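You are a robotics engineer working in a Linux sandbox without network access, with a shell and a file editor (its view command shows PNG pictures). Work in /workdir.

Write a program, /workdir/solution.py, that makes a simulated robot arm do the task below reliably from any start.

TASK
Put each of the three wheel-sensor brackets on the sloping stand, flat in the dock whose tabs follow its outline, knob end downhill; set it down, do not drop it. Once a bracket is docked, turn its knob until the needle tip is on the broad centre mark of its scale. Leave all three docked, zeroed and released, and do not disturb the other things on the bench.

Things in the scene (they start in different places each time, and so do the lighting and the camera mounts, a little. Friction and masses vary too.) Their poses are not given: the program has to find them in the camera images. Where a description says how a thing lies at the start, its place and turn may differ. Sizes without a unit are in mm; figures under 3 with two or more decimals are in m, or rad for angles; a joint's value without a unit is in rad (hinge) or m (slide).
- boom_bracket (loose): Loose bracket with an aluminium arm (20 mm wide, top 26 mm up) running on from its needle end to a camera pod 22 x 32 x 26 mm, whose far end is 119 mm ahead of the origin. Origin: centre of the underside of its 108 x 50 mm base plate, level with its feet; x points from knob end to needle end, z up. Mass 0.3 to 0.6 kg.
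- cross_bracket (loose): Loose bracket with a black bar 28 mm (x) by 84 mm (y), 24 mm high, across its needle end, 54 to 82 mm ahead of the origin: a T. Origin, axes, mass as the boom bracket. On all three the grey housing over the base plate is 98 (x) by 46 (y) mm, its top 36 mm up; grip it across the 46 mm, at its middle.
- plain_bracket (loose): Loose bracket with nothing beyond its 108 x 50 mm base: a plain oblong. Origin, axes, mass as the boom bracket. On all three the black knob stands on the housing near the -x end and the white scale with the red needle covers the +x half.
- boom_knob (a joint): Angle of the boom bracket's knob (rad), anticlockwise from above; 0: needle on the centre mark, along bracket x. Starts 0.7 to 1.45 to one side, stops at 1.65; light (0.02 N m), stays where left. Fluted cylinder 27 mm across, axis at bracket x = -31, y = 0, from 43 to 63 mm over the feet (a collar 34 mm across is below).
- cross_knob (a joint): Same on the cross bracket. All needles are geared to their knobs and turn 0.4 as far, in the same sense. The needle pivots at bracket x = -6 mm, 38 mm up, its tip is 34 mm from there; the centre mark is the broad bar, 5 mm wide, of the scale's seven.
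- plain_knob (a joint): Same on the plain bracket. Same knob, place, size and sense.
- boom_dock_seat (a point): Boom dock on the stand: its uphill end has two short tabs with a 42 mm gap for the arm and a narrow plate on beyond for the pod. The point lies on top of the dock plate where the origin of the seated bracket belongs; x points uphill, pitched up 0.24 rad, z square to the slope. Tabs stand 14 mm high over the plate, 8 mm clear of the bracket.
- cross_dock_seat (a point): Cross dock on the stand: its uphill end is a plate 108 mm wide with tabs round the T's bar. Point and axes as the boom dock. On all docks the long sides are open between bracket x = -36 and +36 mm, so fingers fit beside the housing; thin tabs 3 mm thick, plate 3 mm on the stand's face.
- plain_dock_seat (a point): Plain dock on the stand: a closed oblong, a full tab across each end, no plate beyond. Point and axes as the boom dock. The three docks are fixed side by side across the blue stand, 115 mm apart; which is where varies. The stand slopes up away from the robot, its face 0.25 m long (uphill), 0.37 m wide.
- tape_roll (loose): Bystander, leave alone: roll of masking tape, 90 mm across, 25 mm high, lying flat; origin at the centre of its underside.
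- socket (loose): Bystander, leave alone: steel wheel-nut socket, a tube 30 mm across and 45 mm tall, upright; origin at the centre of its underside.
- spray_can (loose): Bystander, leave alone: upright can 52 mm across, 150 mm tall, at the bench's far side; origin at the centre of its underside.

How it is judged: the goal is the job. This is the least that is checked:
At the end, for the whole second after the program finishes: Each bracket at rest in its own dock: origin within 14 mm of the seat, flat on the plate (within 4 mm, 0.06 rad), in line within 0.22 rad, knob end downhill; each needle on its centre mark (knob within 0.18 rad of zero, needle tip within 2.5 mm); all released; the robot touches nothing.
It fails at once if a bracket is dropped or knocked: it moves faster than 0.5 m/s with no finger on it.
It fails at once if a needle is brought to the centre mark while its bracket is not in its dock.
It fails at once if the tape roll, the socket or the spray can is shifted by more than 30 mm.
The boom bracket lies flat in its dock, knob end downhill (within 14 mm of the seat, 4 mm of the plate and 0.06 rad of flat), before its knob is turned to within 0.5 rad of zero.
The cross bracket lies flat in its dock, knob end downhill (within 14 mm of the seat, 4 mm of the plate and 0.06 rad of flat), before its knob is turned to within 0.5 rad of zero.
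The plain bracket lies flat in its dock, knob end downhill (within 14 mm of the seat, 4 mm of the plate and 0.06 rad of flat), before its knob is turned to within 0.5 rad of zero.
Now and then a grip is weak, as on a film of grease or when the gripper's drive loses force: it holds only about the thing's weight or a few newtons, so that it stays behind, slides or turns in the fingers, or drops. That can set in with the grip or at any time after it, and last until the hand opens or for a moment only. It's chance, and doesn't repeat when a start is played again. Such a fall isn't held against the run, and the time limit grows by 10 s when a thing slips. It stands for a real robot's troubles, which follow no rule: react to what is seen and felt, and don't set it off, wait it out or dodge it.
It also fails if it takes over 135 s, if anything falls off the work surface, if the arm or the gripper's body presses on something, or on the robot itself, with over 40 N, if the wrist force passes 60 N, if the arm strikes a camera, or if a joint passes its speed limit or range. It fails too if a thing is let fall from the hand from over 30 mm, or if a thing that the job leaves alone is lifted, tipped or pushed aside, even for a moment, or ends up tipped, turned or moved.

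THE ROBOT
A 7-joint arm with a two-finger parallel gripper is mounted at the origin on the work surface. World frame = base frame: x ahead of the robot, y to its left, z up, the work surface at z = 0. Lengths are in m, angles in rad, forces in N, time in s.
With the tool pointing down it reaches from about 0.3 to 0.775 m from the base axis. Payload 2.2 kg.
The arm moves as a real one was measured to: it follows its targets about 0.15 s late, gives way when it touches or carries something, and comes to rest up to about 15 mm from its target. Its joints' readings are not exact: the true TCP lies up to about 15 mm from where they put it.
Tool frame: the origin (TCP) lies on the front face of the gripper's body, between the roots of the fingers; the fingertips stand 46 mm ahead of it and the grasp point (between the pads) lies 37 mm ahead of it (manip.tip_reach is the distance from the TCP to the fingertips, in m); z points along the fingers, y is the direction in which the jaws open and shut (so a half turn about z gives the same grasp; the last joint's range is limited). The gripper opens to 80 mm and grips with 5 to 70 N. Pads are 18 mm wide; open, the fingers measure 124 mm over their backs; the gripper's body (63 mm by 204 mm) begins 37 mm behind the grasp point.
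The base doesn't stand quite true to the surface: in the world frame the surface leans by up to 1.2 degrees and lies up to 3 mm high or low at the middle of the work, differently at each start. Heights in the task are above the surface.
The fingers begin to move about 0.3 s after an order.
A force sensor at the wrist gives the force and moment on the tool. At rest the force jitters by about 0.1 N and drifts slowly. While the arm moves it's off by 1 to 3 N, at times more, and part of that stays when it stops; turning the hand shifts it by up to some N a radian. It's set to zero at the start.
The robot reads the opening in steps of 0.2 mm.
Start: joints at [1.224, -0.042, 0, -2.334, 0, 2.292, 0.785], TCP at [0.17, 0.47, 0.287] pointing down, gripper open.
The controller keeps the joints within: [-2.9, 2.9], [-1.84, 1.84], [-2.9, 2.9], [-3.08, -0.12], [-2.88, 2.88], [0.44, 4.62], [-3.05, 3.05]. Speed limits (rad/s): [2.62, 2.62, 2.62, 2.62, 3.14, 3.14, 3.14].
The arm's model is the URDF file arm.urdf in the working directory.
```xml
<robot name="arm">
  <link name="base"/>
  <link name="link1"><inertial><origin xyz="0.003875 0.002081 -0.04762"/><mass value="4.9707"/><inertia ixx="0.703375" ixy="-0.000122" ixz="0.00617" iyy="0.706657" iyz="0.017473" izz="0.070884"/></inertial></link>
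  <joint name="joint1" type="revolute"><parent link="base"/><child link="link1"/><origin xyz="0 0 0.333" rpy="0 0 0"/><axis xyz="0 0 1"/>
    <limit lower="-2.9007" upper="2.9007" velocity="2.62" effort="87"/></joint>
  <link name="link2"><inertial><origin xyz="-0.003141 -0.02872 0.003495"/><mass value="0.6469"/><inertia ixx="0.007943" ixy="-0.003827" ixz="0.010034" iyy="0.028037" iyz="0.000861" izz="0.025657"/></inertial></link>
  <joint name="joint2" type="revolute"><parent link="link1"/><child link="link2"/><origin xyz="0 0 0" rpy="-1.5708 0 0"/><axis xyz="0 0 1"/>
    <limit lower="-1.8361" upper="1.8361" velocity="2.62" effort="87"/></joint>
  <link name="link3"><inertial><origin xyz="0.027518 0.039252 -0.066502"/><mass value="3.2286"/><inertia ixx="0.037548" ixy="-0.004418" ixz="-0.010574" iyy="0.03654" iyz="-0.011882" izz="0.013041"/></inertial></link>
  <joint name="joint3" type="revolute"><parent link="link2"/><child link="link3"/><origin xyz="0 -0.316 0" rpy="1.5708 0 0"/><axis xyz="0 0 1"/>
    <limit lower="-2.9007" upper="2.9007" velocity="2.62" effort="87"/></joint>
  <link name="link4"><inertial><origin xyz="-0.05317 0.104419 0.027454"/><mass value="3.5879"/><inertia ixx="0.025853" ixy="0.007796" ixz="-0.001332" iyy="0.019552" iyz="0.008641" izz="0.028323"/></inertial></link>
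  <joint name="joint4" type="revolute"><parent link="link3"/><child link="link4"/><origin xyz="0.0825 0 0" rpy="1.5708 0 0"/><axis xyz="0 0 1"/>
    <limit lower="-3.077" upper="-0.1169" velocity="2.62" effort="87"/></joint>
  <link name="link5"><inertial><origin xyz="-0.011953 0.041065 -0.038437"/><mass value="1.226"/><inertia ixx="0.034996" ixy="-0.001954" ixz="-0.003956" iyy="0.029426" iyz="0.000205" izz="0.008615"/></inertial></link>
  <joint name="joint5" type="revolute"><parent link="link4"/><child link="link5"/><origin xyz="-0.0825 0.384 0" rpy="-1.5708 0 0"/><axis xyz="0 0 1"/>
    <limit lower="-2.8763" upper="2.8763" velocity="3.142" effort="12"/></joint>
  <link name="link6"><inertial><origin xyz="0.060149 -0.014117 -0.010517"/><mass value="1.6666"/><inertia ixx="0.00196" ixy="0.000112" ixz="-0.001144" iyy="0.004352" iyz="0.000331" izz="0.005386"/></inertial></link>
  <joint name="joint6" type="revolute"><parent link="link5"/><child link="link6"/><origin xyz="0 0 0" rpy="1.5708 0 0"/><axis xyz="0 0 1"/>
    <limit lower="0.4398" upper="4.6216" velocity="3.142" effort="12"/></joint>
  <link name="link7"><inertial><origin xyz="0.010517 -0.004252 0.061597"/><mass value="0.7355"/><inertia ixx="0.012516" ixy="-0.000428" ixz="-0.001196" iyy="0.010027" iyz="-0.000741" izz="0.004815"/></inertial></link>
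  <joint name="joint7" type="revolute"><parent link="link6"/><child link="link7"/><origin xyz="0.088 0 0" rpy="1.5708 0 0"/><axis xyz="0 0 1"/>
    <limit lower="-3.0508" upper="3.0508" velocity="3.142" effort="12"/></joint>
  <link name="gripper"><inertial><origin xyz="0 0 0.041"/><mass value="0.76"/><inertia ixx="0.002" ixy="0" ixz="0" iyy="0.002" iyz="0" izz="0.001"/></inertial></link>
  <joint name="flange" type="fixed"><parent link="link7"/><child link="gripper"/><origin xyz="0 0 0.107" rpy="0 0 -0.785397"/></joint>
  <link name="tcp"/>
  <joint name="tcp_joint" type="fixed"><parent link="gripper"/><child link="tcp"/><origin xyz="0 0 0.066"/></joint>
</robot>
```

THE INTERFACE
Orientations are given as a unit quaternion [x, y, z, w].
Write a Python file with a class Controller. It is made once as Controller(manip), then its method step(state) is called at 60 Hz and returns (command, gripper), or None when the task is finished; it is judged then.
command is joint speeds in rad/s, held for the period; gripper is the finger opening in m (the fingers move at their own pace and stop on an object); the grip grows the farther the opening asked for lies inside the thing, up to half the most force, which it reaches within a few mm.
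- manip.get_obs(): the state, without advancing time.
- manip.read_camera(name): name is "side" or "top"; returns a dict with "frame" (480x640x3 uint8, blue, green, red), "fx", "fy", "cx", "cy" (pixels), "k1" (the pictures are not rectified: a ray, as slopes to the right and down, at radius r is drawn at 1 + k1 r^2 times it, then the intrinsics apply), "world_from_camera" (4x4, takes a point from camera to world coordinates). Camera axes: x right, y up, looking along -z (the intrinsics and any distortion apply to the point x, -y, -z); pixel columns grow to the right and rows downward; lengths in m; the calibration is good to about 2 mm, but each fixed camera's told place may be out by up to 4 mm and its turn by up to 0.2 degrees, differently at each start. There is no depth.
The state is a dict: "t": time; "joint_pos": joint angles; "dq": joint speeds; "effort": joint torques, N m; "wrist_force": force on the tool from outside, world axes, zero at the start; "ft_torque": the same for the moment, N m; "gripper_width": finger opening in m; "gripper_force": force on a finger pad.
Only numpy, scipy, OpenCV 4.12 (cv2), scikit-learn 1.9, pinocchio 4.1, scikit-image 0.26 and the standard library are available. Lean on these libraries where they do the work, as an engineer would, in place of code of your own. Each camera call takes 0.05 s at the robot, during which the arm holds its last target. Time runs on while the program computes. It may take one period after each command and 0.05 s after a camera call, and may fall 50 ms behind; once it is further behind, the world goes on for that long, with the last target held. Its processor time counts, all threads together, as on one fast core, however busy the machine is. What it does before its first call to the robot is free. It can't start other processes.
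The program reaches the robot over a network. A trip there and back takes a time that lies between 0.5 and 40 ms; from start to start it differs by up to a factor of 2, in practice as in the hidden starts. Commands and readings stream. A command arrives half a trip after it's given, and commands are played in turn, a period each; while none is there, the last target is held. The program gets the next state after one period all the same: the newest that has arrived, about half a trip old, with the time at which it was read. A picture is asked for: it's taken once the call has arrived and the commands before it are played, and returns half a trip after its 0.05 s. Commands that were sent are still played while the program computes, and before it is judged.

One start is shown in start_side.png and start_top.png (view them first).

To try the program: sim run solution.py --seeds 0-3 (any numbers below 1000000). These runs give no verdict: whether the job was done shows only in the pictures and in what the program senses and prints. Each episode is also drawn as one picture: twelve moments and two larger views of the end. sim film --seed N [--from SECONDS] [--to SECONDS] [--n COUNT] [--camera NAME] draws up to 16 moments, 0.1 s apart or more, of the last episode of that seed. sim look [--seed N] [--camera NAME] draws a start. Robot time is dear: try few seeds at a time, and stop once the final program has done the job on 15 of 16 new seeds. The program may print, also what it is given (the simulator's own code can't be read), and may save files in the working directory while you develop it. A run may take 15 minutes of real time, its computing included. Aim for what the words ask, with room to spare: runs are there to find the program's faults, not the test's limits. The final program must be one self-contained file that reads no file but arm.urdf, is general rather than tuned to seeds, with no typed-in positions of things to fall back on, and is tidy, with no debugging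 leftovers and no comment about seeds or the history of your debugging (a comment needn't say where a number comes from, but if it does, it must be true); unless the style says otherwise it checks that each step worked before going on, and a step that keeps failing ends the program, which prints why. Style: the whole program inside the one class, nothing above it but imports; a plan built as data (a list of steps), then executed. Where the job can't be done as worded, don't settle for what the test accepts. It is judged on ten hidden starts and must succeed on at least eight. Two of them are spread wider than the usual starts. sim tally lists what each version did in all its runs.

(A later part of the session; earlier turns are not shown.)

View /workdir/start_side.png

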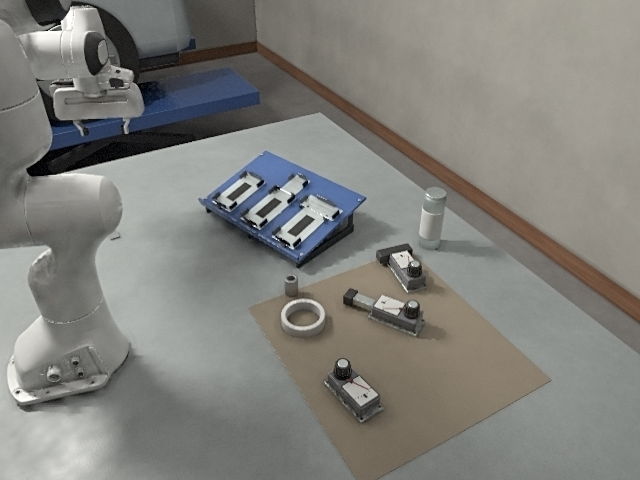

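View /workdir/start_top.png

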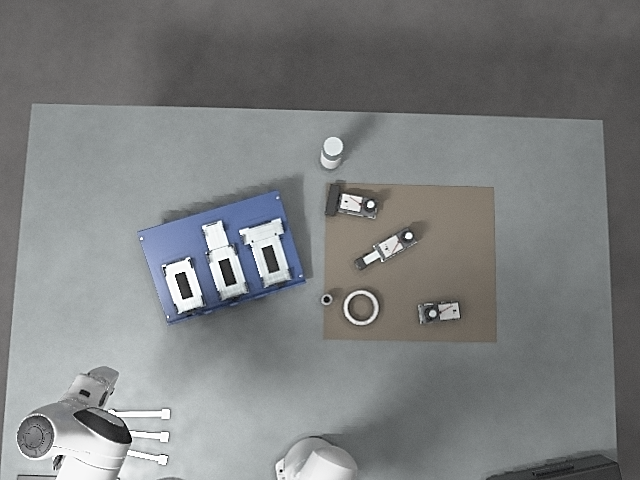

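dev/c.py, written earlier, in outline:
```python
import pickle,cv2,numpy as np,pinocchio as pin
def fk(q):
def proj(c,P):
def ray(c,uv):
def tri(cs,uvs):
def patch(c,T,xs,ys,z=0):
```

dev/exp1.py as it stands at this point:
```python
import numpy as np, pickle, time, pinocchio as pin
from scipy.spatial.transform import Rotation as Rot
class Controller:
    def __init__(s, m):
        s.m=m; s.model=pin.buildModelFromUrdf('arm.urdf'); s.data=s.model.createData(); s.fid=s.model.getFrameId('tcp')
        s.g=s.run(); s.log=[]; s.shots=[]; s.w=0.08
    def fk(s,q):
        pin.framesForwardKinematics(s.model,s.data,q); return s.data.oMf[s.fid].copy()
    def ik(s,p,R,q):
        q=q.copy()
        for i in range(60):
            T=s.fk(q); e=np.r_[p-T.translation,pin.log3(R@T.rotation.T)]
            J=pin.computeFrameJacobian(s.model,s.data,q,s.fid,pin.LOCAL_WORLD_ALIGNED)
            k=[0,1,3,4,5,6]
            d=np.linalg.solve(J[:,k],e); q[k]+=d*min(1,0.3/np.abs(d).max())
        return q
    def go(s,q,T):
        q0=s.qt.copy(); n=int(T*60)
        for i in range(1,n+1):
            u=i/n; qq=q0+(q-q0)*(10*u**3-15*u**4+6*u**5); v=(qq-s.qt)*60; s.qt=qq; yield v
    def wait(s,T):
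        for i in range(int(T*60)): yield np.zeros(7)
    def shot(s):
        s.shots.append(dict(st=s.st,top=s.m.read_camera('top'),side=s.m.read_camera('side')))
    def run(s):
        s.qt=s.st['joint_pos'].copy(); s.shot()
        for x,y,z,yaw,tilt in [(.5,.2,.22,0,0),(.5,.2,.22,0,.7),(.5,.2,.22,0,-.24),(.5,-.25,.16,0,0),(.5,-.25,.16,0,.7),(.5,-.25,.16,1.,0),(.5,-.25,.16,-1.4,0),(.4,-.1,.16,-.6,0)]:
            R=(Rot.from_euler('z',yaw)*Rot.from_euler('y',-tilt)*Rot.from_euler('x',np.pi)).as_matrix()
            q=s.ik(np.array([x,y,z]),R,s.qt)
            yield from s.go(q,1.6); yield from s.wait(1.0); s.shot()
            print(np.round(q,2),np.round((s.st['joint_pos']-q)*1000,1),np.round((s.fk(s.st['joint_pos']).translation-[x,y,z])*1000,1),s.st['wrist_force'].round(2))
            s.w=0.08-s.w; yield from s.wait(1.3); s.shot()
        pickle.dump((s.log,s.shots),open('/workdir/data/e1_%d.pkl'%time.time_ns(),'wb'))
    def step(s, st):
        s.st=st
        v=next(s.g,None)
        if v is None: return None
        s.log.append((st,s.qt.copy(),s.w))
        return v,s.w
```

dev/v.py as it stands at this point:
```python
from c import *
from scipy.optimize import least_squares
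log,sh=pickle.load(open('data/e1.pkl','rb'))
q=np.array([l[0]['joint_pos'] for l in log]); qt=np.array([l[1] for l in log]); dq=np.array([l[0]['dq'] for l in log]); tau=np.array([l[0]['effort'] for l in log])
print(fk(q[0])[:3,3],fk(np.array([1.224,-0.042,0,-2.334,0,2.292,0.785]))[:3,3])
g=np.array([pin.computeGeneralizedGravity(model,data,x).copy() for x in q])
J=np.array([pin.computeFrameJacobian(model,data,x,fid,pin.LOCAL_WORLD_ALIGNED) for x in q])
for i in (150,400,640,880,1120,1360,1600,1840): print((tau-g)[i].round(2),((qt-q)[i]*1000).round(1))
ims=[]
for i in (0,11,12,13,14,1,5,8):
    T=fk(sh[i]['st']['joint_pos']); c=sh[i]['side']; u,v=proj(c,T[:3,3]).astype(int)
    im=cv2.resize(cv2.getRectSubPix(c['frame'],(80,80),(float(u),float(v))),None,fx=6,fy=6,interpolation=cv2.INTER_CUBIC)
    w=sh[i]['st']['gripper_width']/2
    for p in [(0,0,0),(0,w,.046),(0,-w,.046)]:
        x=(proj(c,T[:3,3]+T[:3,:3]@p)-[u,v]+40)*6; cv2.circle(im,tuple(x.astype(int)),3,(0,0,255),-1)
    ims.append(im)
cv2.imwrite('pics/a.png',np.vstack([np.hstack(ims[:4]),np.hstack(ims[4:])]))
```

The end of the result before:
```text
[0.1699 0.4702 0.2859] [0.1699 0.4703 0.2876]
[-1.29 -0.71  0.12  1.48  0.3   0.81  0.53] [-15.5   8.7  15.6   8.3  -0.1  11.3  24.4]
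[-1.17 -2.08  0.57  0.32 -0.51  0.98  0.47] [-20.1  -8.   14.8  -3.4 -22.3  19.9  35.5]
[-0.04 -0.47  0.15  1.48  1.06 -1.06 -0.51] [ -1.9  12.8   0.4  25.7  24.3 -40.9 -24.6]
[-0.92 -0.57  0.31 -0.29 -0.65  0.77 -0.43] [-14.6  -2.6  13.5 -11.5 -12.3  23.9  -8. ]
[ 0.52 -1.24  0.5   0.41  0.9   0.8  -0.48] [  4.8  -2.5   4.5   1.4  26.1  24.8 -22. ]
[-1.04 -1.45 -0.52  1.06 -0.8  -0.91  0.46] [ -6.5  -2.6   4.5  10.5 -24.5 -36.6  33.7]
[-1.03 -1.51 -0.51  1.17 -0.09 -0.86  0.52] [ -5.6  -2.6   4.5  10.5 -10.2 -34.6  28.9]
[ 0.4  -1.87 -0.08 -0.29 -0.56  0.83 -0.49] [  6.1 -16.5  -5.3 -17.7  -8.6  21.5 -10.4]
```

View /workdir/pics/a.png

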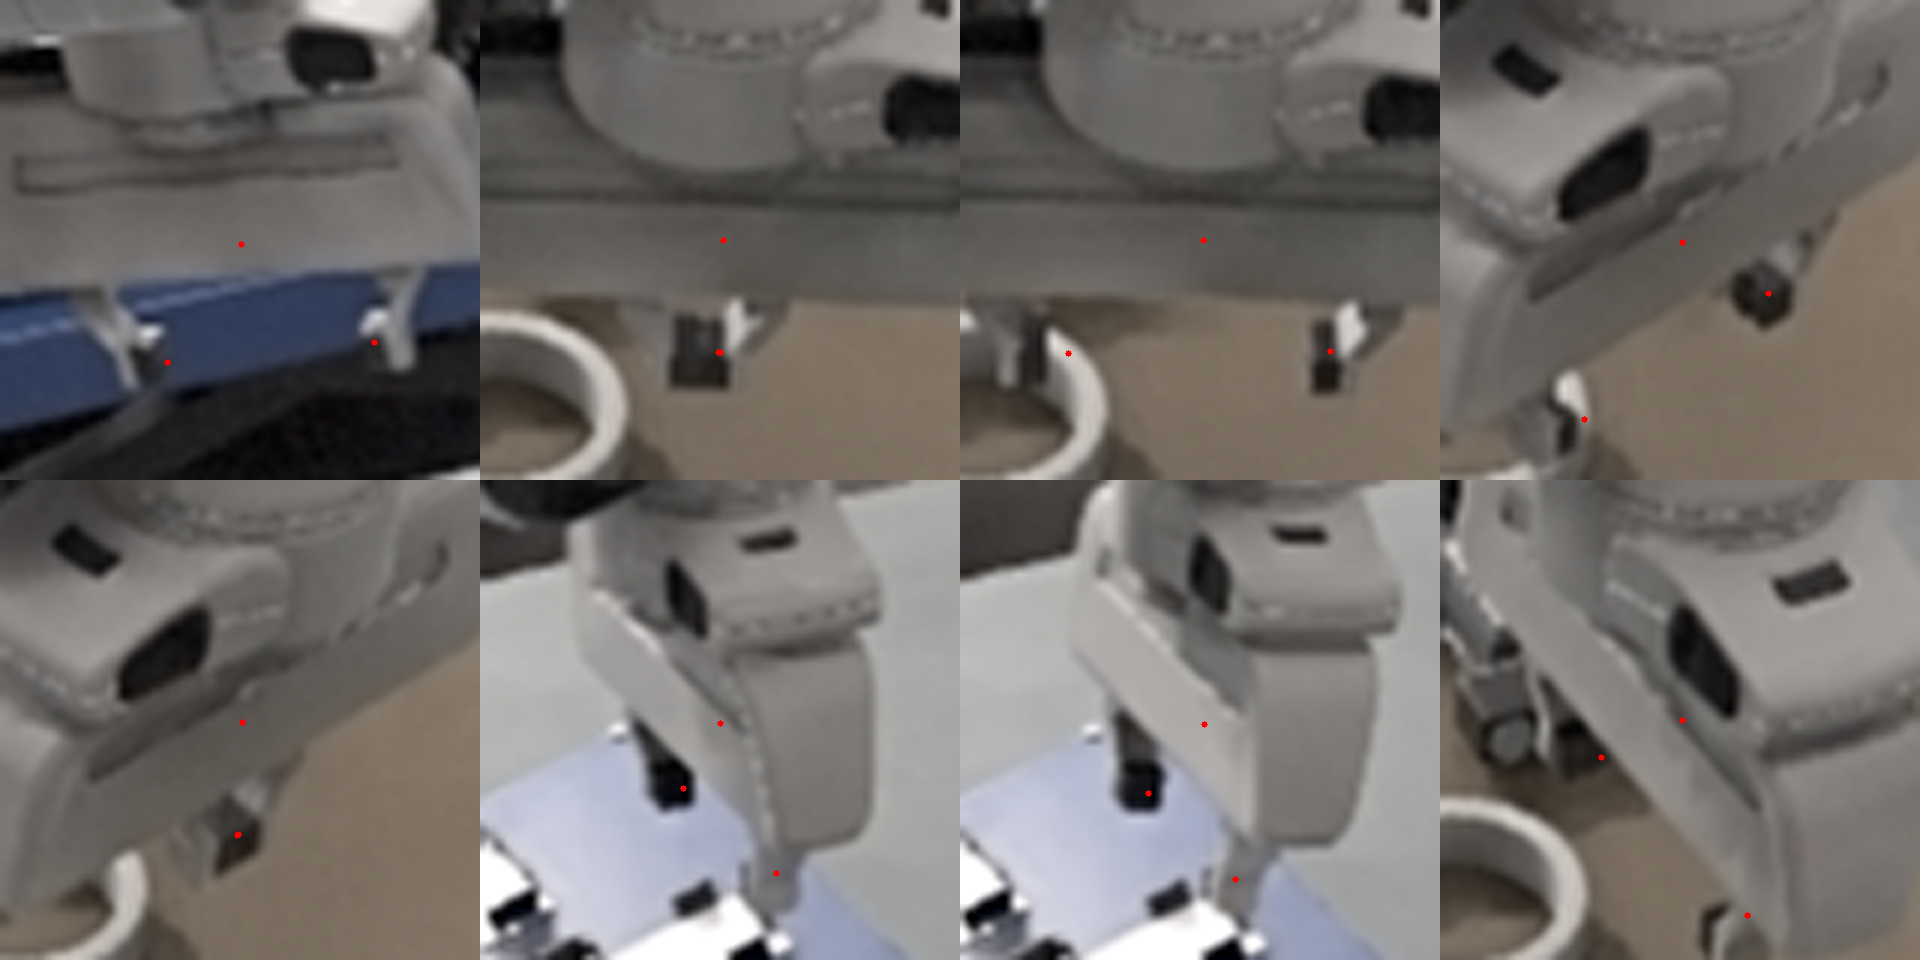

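```bash
cd /workdir; python - <<'E'
s=open('dev/exp1.py').read()
a=s.index("        for x,y,z,yaw"); b=s.index("        pickle.dump")
s=s[:a]+'''        s.w=0
        for x,y,z,yaw,tilt in [(.45,.3,.2,None,0),(.6,.25,.27,0,1.25),(.55,.1,.19,None,-.24),(.62,-.1,.3,0,1.25),(.4,-.1,.15,None,0),(.62,-.2,.15,None,0),(.55,-.35,.25,0,1.25),(.45,-.4,.15,None,0),(.5,-.25,.15,None,0.4)]:
            a=np.arctan2(y,x); r=np.hypot(x,y)
            q=np.array([0,0,0,-2.3,0,2.3+tilt,.785])
            R=(Rot.from_euler('y',-tilt)*Rot.from_euler('x',np.pi)).as_matrix()
            for i in range(50):
                T=s.fk(q); e=np.r_[np.array([r,0,z])-T.translation,pin.log3(R@T.rotation.T)]
                J=pin.computeFrameJacobian(s.model,s.data,q,s.fid,pin.LOCAL_WORLD_ALIGNED)
                k=[1,3,5]; d=np.linalg.lstsq(J[:,k],e)[0]; q[k]+=d*min(1,0.3/max(1e-9,np.abs(d).max()))
            q[0]=a
            if yaw is None: q[6]=.785+a-np.arctan2(y+.81,x-.07)
            yield from s.go(q,1.6); yield from s.wait(.5); s.shot()
'''+s[b:].replace('e1_','e2_')
open('dev/exp2.py','w').write(s)
E
sim run dev/exp2.py --seeds 1-4; i=0; for f in data/e2_*; do mv $f data/k$i.pkl; i=$((i+1)); done
cat > dev/v.py <<'E'
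from c import *
rows=[]
for k in range(4):
  log,sh=pickle.load(open(f'data/k{k}.pkl','rb'))
  for cam,p in (('side',.037),('top',.037)):
    ims=[]
    for s in sh[1:]:
        T=fk(s['st']['joint_pos']); c=s[cam]; u,v=proj(c,T[:3,3]+T[:3,2]*p)
        ims.append(cv2.resize(cv2.getRectSubPix(c['frame'],(40,40),(float(u),float(v))),None,fx=5,fy=5,interpolation=cv2.INTER_CUBIC))
    rows.append(np.hstack(ims))
cv2.imwrite('pics/a.png',np.vstack(rows))
rows=[]
for k in range(4):
  log,sh=pickle.load(open(f'data/k{k}.pkl','rb'))
  for cam,p in (('side',-.245),('top',-.245)):
    ims=[]
    for s in sh[1:]:
        T=fk(s['st']['joint_pos']); c=s[cam]; u,v=proj(c,T[:3,3]+T[:3,2]*p)
        ims.append(cv2.resize(cv2.getRectSubPix(c['frame'],(67,67),(float(u),float(v))),None,fx=3,fy=3,interpolation=cv2.INTER_CUBIC))
    rows.append(np.hstack(ims))
cv2.imwrite('pics/b.png',np.vstack(rows))
E
python dev/v.py
```

View /workdir/pics/a.png

View /workdir/pics/b.png

```text
seed 1: ran (21.22 s)
  peaks (forces smoothed over 0.04 s; joint_speed as a share of its limit): {'wrist_N': 1.49, 'joint_speed': 0.68}
seed 2: ran (21.22 s)
  peaks (forces smoothed over 0.04 s; joint_speed as a share of its limit): {'wrist_N': 1.51, 'joint_speed': 0.68}
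seed 3: ran (21.22 s)
  peaks (forces smoothed over 0.04 s; joint_speed as a share of its limit): {'wrist_N': 1.54, 'joint_speed': 0.68}
seed 4: ran (21.23 s)
  peaks (forces smoothed over 0.04 s; joint_speed as a share of its limit): {'wrist_N': 1.49, 'joint_speed': 0.68}
seed 1 drawn, picture: /workdir/pics/film_29_1.png
seed 2 drawn, picture: /workdir/pics/film_29_2.png
seed 3 drawn, picture: /workdir/pics/film_29_3.png
seed 4 drawn, picture: /workdir/pics/film_29_4.png
4 run
```

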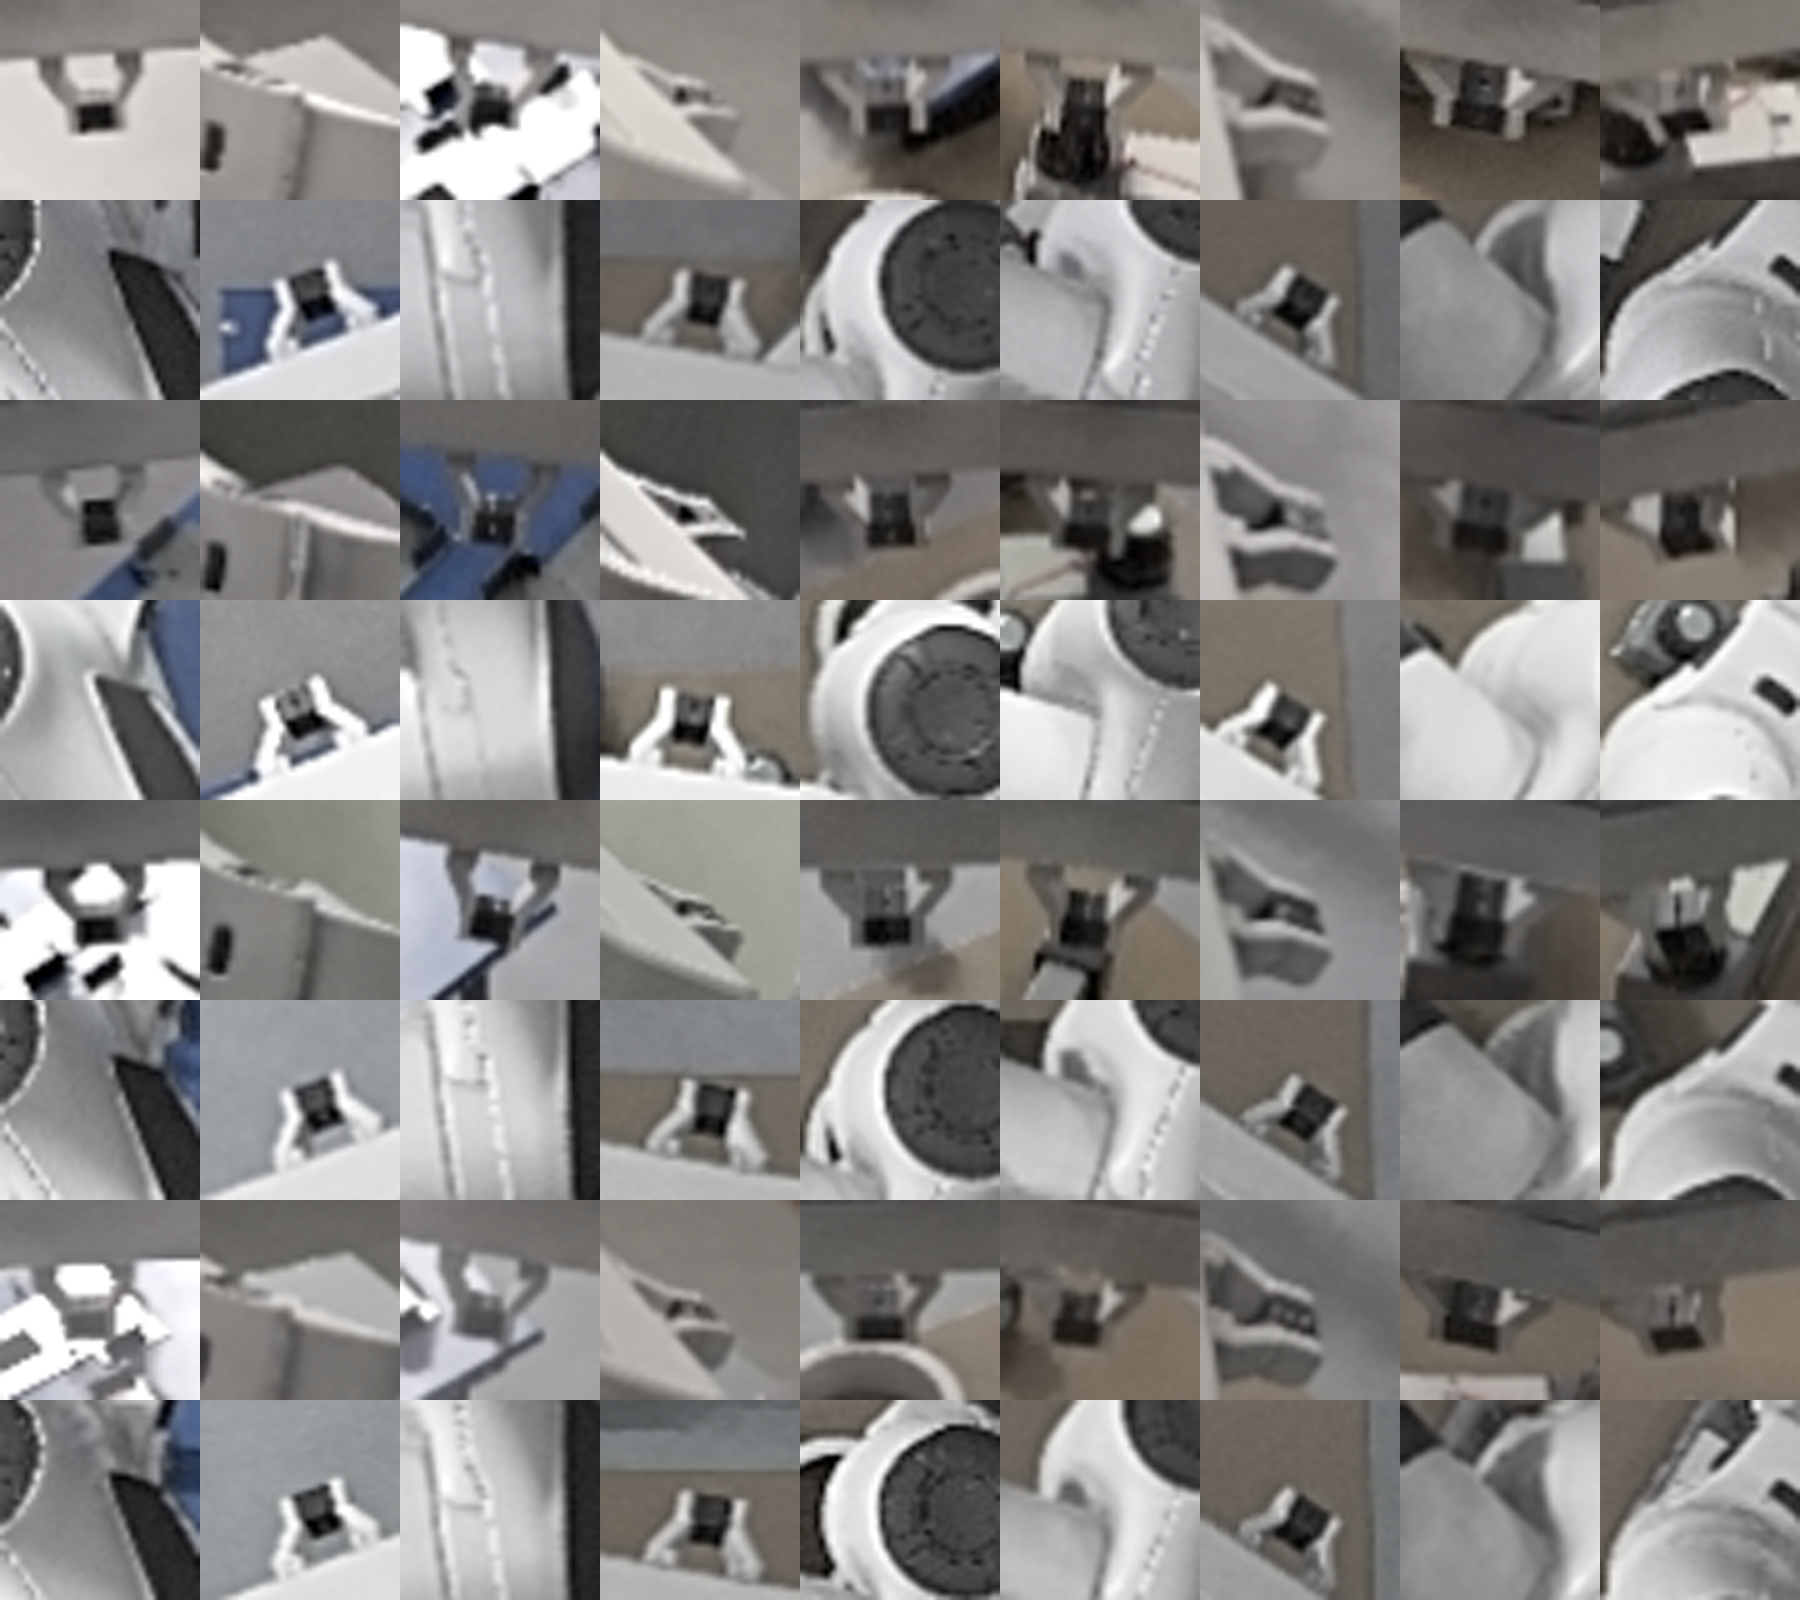

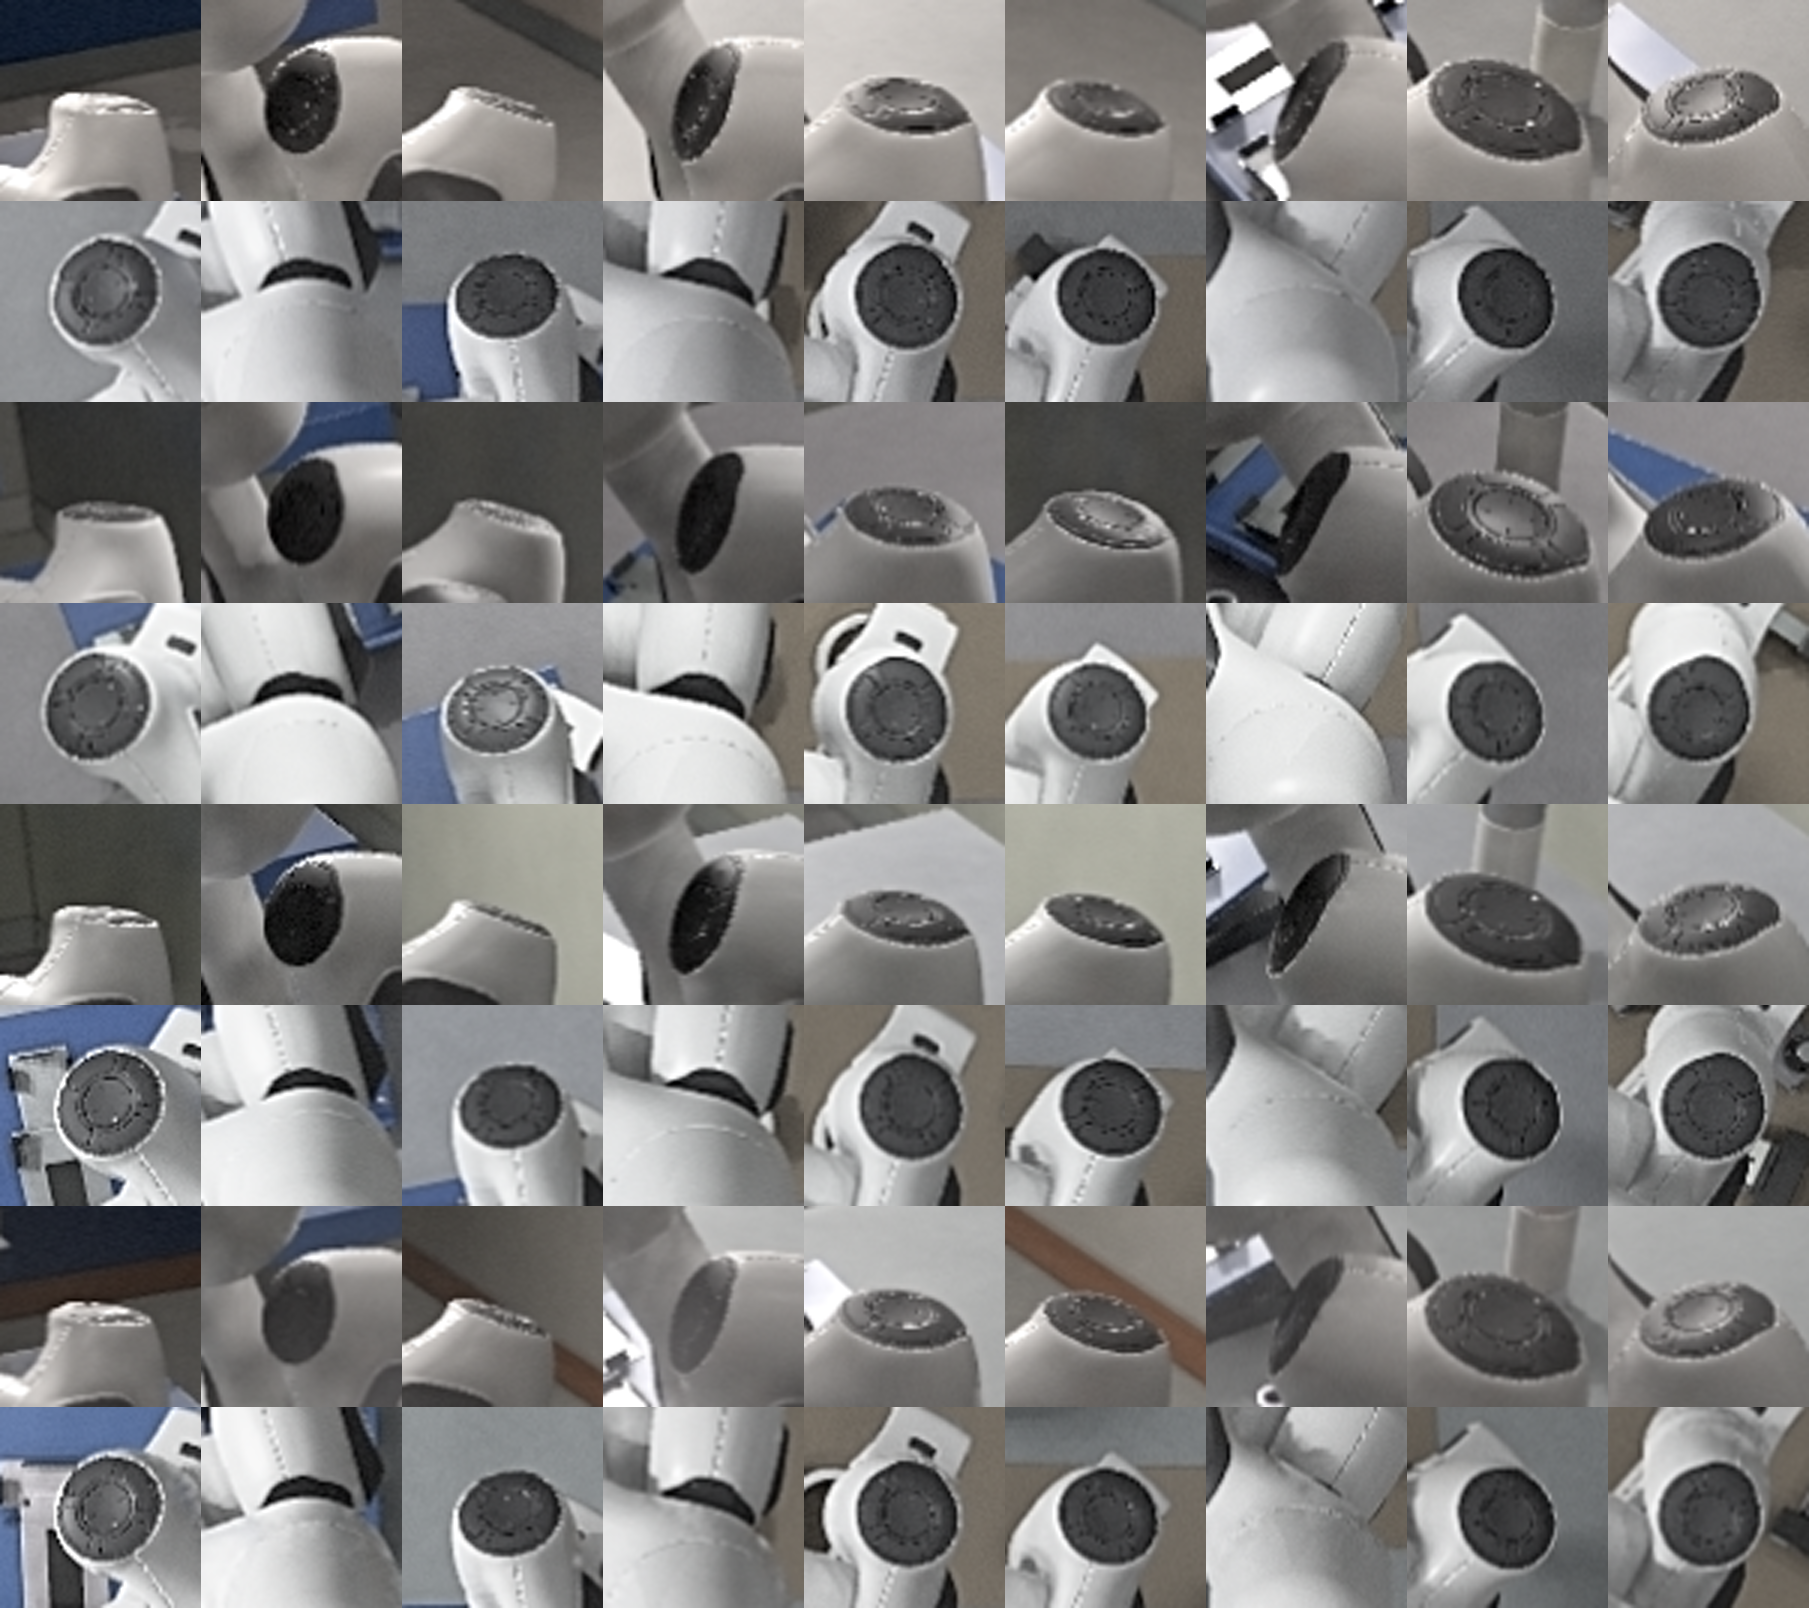

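```bash
cd /workdir; cat > dev/v.py <<'E'
from c import *
rows=[]
g=np.linspace(-.06,.06,240)
for k in range(4):
    log,sh=pickle.load(open(f'data/k{k}.pkl','rb'))
    ims=[]
    for i in (1,2,3,4,5,6,7,8):
        s=sh[i]; fk(s['st']['joint_pos']); T=data.oMi[6].homogeneous
        ims.append(patch(s['side'],T,g+.01,-g,.05))
    rows.append(np.hstack(ims))
print(T)
cv2.imwrite('pics/a.png',np.vstack(rows))
E
python dev/v.py
```

View /workdir/pics/a.png

```text
[[ 0.7481 -0.014  -0.6635  0.3828]
 [-0.6632  0.0204 -0.7482 -0.3396]
 [ 0.024   0.9997  0.006   0.3166]
 [ 0.      0.      0.      1.    ]]
```

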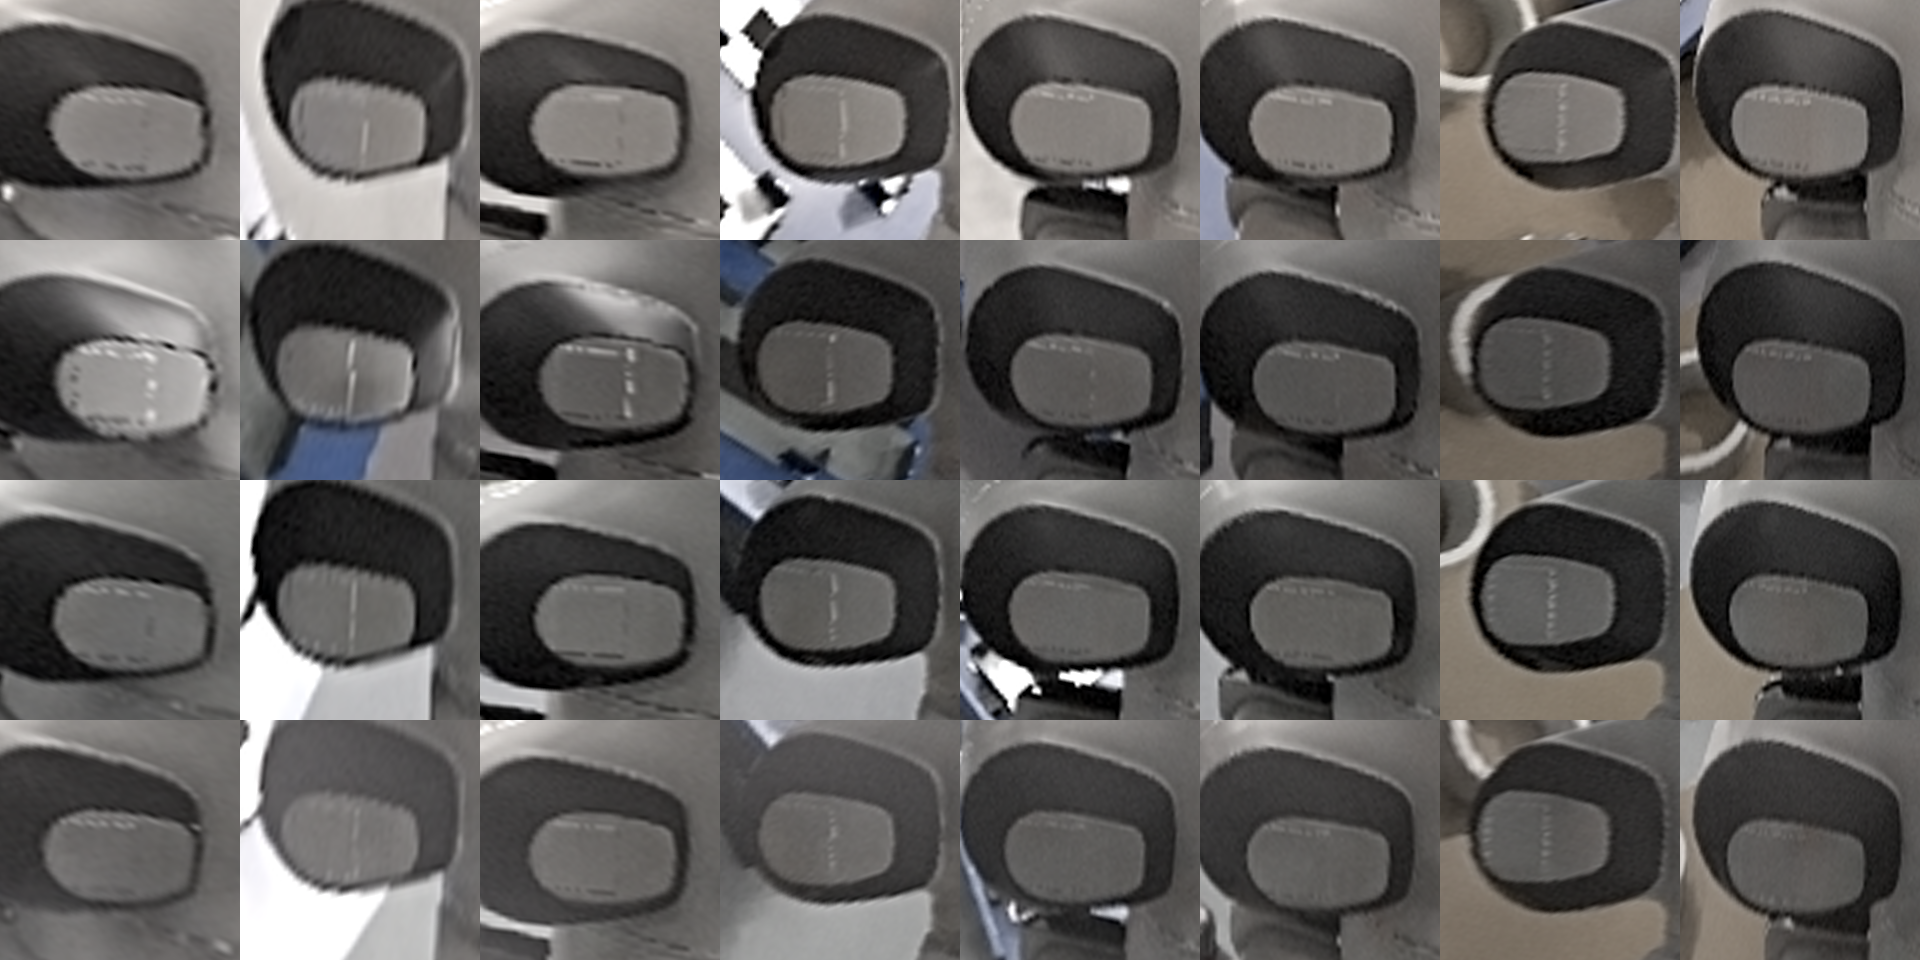

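```bash
cd /workdir; cat > dev/learn.py <<'E'
from c import *
import glob,sys
from scipy.optimize import least_squares
from scipy.ndimage import map_coordinates as mc, gaussian_filter as gf
t=np.linspace(0,2*np.pi,40,endpoint=False)
def curve(name,s,t=t):
    c=np.cos;n=np.sin
    if name=='cap': a=s[:7]; return np.c_[a[0]+a[1]*c(t)+a[2]*c(2*t),a[3]+a[4]*c(t)+a[5]*c(2*t),a[6]*n(t)]
    if name=='panel': a=s[7:17]; return np.c_[a[0]+a[1]*c(t)+a[2]*c(2*t)+a[3]*c(3*t),a[4]*n(t)+a[5]*n(2*t)+a[6]*n(3*t),a[7]+a[8]*c(t)+a[9]*c(2*t)]
def shape(name,s,sg=1):
    if name!='pads':
        P=curve(name,s); D=curve(name,s,t+.01)-P; S=P-P.mean(0); return P,D,(S if name=='cap' else -S)*.01
    w,z1=s[17:19]; z=np.linspace(.033,.044,8); y=np.linspace(-.005,.005,8); o=np.ones(8)
    P=np.r_[np.c_[o*.0088*sg,w*o,z],np.c_[o*.0088*sg,-w*o,z],np.c_[o*.0088*sg,y,o*z1]]
    D=np.repeat([[0,0,1],[0,0,1],[0,1,0]],8,0)*1e-4; S=np.repeat([[0,1,0],[0,-1,0],[0,0,1]],8,0)*1e-4
    return P,D,S
def camerr(c,e):
    c=dict(c); T=c['world_from_camera'].copy(); T[:3,:3]=pin.exp3(e[3:6])@T[:3,:3]; T[:3,3]+=e[:3]; c['world_from_camera']=T; return c
def frame(name,q):
    T=fk(q); return T if name=='pads' else data.oMi[6].homogeneous.copy()
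def tf(T,P): return P@T[:3,:3].T+T[:3,3]
def measure(c,T,P,D,S,reach):
    g=c.setdefault('g',None)
    g=np.sqrt(c['frame'].astype(np.float32).mean(2)+4); g=gf(g,.5)
    u=proj(c,tf(T,P)); d=proj(c,tf(T,P+D))-u; s=proj(c,tf(T,P+S))-u
    n=np.c_[-d[:,1],d[:,0]]; n/=np.linalg.norm(n,axis=1)[:,None]; n*=np.sign((n*s).sum(1))[:,None]
    f=lambda p: mc(g,[p[...,1],p[...,0]],order=1,mode='nearest')
    r=np.arange(-reach,reach+.1,.5); sh=np.stack(np.meshgrid(r,r),-1).reshape(-1,1,2)
    sc=np.tanh((f(u+sh+n)-f(u+sh-n))/2).mean(1); b=sh[sc.argmax(),0]
    k=np.arange(-1.5,1.51,.1)[:,None,None]; p=u+b+k*n
    gr=f(p+.7*n)-f(p-.7*n); w=np.clip(gr-.6*gr.max(0),0,None); off=(w*k[:,:,0]).sum(0)/(w.sum(0)+1e-9)
    i=gr.argmax(0); ok=(gr.max(0)>.6)&(i>0)&(i<len(k)-1)
    return n,((u+b)*n).sum(1)+off,ok,sc.max(),b
sets=[pickle.load(open(f,'rb'))[1] for f in sorted(glob.glob('data/k*.pkl'))]
s0=np.array([.088,.031,0,.072,-.008,0,.031, .012,.035,0,-.002,.023,0,.002,.064,0,0, .0075,.0462])
K=len(sets); x=np.r_[s0,np.zeros(19*K)]
prior=np.r_[np.ones(19)*.02,np.tile(np.r_[np.ones(7)*.006,np.tile([.002]*3+[.0017]*3,2)],K)]; x0=x.copy()
def unpack(x,k): e=x[19+19*k:38+19*k]; return e[:7],{'top':e[7:13],'side':e[13:]}
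for it,reach in enumerate((9,6,4,2,2)):
    obs=[]
    for k,sh in enumerate(sets):
        dq,ce=unpack(x,k)
        for i,s in enumerate(sh[1:]):
            q=s['st']['joint_pos']
            for name,cam in (('cap','top'),('panel','side'),('pads','top'),('pads','side')):
                c=camerr(s[cam],ce[cam]); T=frame(name,q+dq); P,D,S=shape(name,x)
                v=np.linalg.solve(T,np.r_[c['world_from_camera'][:3,3],1])[:3]-P.mean(0); v/=np.linalg.norm(v); sg=np.sign(v[0])
                if name=='cap' and v[1]<.75: continue
                if name=='panel' and v[2]<.6: continue
                if name=='pads' and (abs(v[0])<.72 or s['st']['gripper_width']>.002): continue
                P,D,S=shape(name,x,sg); n,d,ok,sc,b=measure(c,T,P,D,S,reach)
                if sc>(.55 if name=='pads' else .4): obs.append((k,i,name,cam,s[cam],q,sg,n,d,ok,sc))
    def one(x,o):
        k,i,name,cam,c,q,sg,n,d,ok,sc=o; dq,ce=unpack(x,k)
        u=proj(camerr(c,ce[cam]),tf(frame(name,q+dq),shape(name,x,sg)[0])); return ((u*n).sum(1)-d)[ok]
    def res(x): return np.concatenate([one(x,o) for o in obs]+[(x-x0)/prior*.7])
    x=least_squares(res,x,x_scale=prior,loss='soft_l1',f_scale=.7,max_nfev=12).x
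    print(len(obs),np.std(np.concatenate([one(x,o) for o in obs])),(x[:19]*1000).round(1))
for k in range(K): print((x[19+19*k:38+19*k]*1000).round(1))
for o in obs:
    r=one(x,o); n=o[7][o[9]]; print(o[:4],round(o[10],2),len(r),np.linalg.lstsq(n,r)[0].round(2),r.std().round(2))
np.save('data/learn.npy',x)
E
time python dev/learn.py
```

```text
83 0.8004862545575373 [87.3 33.6  0.5 72.8 -7.3 -0.8 33.3 15.9 37.  -3.4 -2.2 23.1 -2.2  0.9 52.5  1.7 -1.3  8.7 42.5]
84 0.5596632970523523 [89.5 34.3  0.8 73.  -8.1 -1.3 33.5 17.4 36.2 -5.2 -1.3 23.  -3.2  1.8 52.9  1.4 -1.7  8.8 42.6]
84 0.4531045863636048 [88.6 34.3  0.8 72.7 -8.1 -1.5 33.5 17.3 36.1 -5.  -1.2 23.  -2.9  1.9 53.   1.3 -1.6  8.8 42.8]
84 0.411413255377301 [88.1 34.3  0.8 72.2 -8.3 -1.4 33.5 17.4 36.1 -5.1 -1.2 23.  -3.   1.9 53.1  1.3 -1.7  8.9 43. ]
84 0.221564744544544 [87.7 34.2  0.8 71.9 -8.3 -1.4 33.5 17.4 36.1 -5.  -1.2 23.  -3.   1.9 53.1  1.3 -1.7  8.9 43. ]
[ 0.7  6.8 -0.2 -6.2 15.  -3.9  0.9 -2.8 -0.3 -1.7  0.6  2.2  2.2 -1.  -2.1  1.4 -1.2  3.2 -0.9]
[-0.3 10.4 -0.2 -6.5 15.4 -3.9  0.1  1.3 -3.7  0.5 -1.8 -0.9  0.5 -0.9  0.   1.3  1.   0.3  0.5]
[-1.1  7.1  0.1 -6.1 14.6 -4.6  1.2 -0.4 -0.2 -2.   2.4  0.4  1.  -1.3 -2.7  0.5  3.  -0.9 -0.1]
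[-1.5  9.3  1.  -6.2 16.3 -4.   0.9  1.9 -0.1  0.9  0.7 -0.4  4.4 -0.1  2.   0.7 -1.6 -1.  -2.7]
(0, 0, 'cap', 'top') 0.98 40 [ 0.12 -0.02] 0.22
(0, 0, 'pads', 'side') 0.99 24 [-0.16 -0.2 ] 0.24
(0, 1, 'panel', 'side') 0.85 40 [0.21 0.  ] 0.25
(0, 1, 'pads', 'top') 0.97 24 [-0.17  0.02] 0.16
(0, 2, 'cap', 'top') 0.98 40 [-0.    0.01] 0.16
(0, 2, 'panel', 'side') 0.96 40 [ 0.07 -0.01] 0.17
(0, 2, 'pads', 'side') 0.99 24 [-0.29  0.38] 0.43
(0, 3, 'panel', 'side') 0.98 40 [-0.12 -0.06] 0.17
(0, 3, 'pads', 'top') 0.95 24 [-0.07 -0.04] 0.1
(0, 4, 'cap', 'top') 0.99 40 [-0.03 -0.07] 0.21
(0, 4, 'panel', 'side') 0.96 40 [ 0.06 -0.01] 0.2
(0, 4, 'pads', 'side') 0.85 23 [ 0.04 -0.14] 0.15
(0, 5, 'cap', 'top') 0.99 40 [0.   0.11] 0.17
(0, 5, 'panel', 'side') 0.96 40 [-0.01 -0.1 ] 0.2
(0, 5, 'pads', 'side') 0.64 18 [-0.05  2.84] 0.88
(0, 6, 'panel', 'side') 0.97 40 [-0.19  0.07] 0.21
(0, 6, 'pads', 'top') 0.97 24 [ 0.09 -0.11] 0.11
(0, 7, 'cap', 'top') 0.99 40 [ 0.04 -0.02] 0.16
(0, 7, 'panel', 'side') 0.96 40 [ 0.07 -0.05] 0.16
(0, 8, 'cap', 'top') 0.99 40 [-0.01  0.03] 0.24
(0, 8, 'panel', 'side') 0.95 40 [0.01 0.1 ] 0.16
(1, 0, 'cap', 'top') 0.98 40 [-0.    0.02] 0.19
(1, 0, 'pads', 'side') 0.97 24 [-0.15 -0.07] 0.21
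(1, 1, 'panel', 'side') 0.91 40 [0.07 0.1 ] 0.19
(1, 1, 'pads', 'top') 0.85 24 [0.01 0.03] 0.15
(1, 2, 'cap', 'top') 0.93 40 [ 0.07 -0.06] 0.2
(1, 2, 'panel', 'side') 0.88 39 [ 0.03 -0.09] 0.23
(1, 2, 'pads', 'side') 0.92 24 [ 0.18 -0.2 ] 0.18
(1, 3, 'panel', 'side') 0.96 40 [-0.14  0.04] 0.17
(1, 3, 'pads', 'top') 0.92 24 [-0.08 -0.05] 0.17
(1, 4, 'cap', 'top') 0.99 40 [0.01 0.01] 0.18
(1, 4, 'panel', 'side') 0.94 40 [ 0.07 -0.03] 0.15
(1, 4, 'pads', 'side') 0.93 24 [-0.03  0.21] 0.18
(1, 5, 'cap', 'top') 0.99 40 [-0.    0.06] 0.16
(1, 5, 'panel', 'side') 0.95 40 [-0.   -0.09] 0.17
(1, 5, 'pads', 'side') 0.93 23 [-0.03  0.06] 0.13
(1, 6, 'panel', 'side') 0.94 40 [-0.15  0.09] 0.18
(1, 6, 'pads', 'top') 0.95 24 [-0.02  0.04] 0.1
(1, 7, 'cap', 'top') 0.99 40 [ 0.05 -0.09] 0.2
(1, 7, 'panel', 'side') 0.93 40 [ 0.11 -0.02] 0.17
(1, 8, 'cap', 'top') 0.99 40 [-0.05  0.02] 0.26
(1, 8, 'panel', 'side') 0.95 40 [0.04 0.04] 0.22
(2, 0, 'cap', 'top') 0.97 40 [ 0.08 -0.05] 0.19
(2, 0, 'pads', 'side') 0.99 22 [ 0.2 -0.2] 0.16
(2, 1, 'panel', 'side') 0.77 39 [0.17 0.03] 0.3
(2, 1, 'pads', 'top') 0.98 24 [-0.14 -0.02] 0.13
(2, 2, 'cap', 'top') 0.99 40 [0.02 0.05] 0.18
(2, 2, 'panel', 'side') 0.97 40 [-0.08 -0.03] 0.17
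(2, 2, 'pads', 'side') 0.96 23 [-0.07 -0.03] 0.12
(2, 3, 'panel', 'side') 0.97 40 [-0.14 -0.01] 0.17
(2, 3, 'pads', 'top') 0.96 24 [-0.03  0.02] 0.12
(2, 4, 'cap', 'top') 0.99 40 [-0.01 -0.07] 0.16
(2, 4, 'panel', 'side') 0.95 40 [ 0.04 -0.05] 0.17
(2, 4, 'pads', 'side') 0.95 24 [-0.07  0.28] 0.13
(2, 5, 'cap', 'top') 0.99 40 [0.03 0.04] 0.14
(2, 5, 'panel', 'side') 0.95 40 [-0.07 -0.07] 0.18
(2, 5, 'pads', 'side') 0.93 24 [ 0.06 -0.06] 0.09
(2, 6, 'panel', 'side') 0.98 40 [-0.07  0.08] 0.16
(2, 6, 'pads', 'top') 0.96 24 [-0.02 -0.05] 0.11
(2, 7, 'cap', 'top') 0.99 40 [-0.02 -0.03] 0.23
(2, 7, 'panel', 'side') 0.95 40 [0.23 0.06] 0.19
(2, 8, 'cap', 'top') 0.99 40 [0.04 0.06] 0.25
(2, 8, 'panel', 'side') 0.96 40 [-0.06  0.03] 0.15
(3, 0, 'cap', 'top') 0.97 40 [-0.01 -0.03] 0.2
(3, 0, 'pads', 'side') 0.8 15 [ 0.85 -0.15] 0.4
(3, 1, 'panel', 'side') 0.46 34 [0.21 0.09] 0.33
(3, 1, 'pads', 'top') 0.98 24 [-0.06  0.1 ] 0.11
(3, 2, 'cap', 'top') 0.99 40 [-0.01  0.01] 0.18
(3, 2, 'panel', 'side') 0.85 40 [-0.14  0.18] 0.2
(3, 2, 'pads', 'side') 0.77 14 [-0.28 -0.28] 0.16
(3, 3, 'panel', 'side') 0.77 40 [-0.1  -0.08] 0.18
(3, 3, 'pads', 'top') 0.95 24 [-0.04  0.1 ] 0.14
(3, 4, 'cap', 'top') 0.99 40 [ 0.02 -0.08] 0.22
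(3, 4, 'panel', 'side') 0.82 40 [ 0.03 -0.04] 0.14
(3, 4, 'pads', 'side') 0.92 24 [-0.03  0.29] 0.2
(3, 5, 'cap', 'top') 0.99 40 [0.06 0.04] 0.15
(3, 5, 'panel', 'side') 0.87 40 [-0.09 -0.02] 0.17
(3, 5, 'pads', 'side') 0.93 24 [ 0.04 -0.12] 0.08
(3, 6, 'panel', 'side') 0.88 40 [-0.03  0.05] 0.17
(3, 6, 'pads', 'top') 0.96 24 [-0.03 -0.  ] 0.09
(3, 7, 'cap', 'top') 0.99 40 [ 0.02 -0.05] 0.17
(3, 7, 'panel', 'side') 0.86 40 [0.12 0.04] 0.16
(3, 8, 'cap', 'top') 0.99 40 [0.   0.01] 0.25
(3, 8, 'panel', 'side') 0.81 40 [-0.04 -0.03] 0.14

real	0m34.356s
user	0m45.602s
sys	0m0.212s
```

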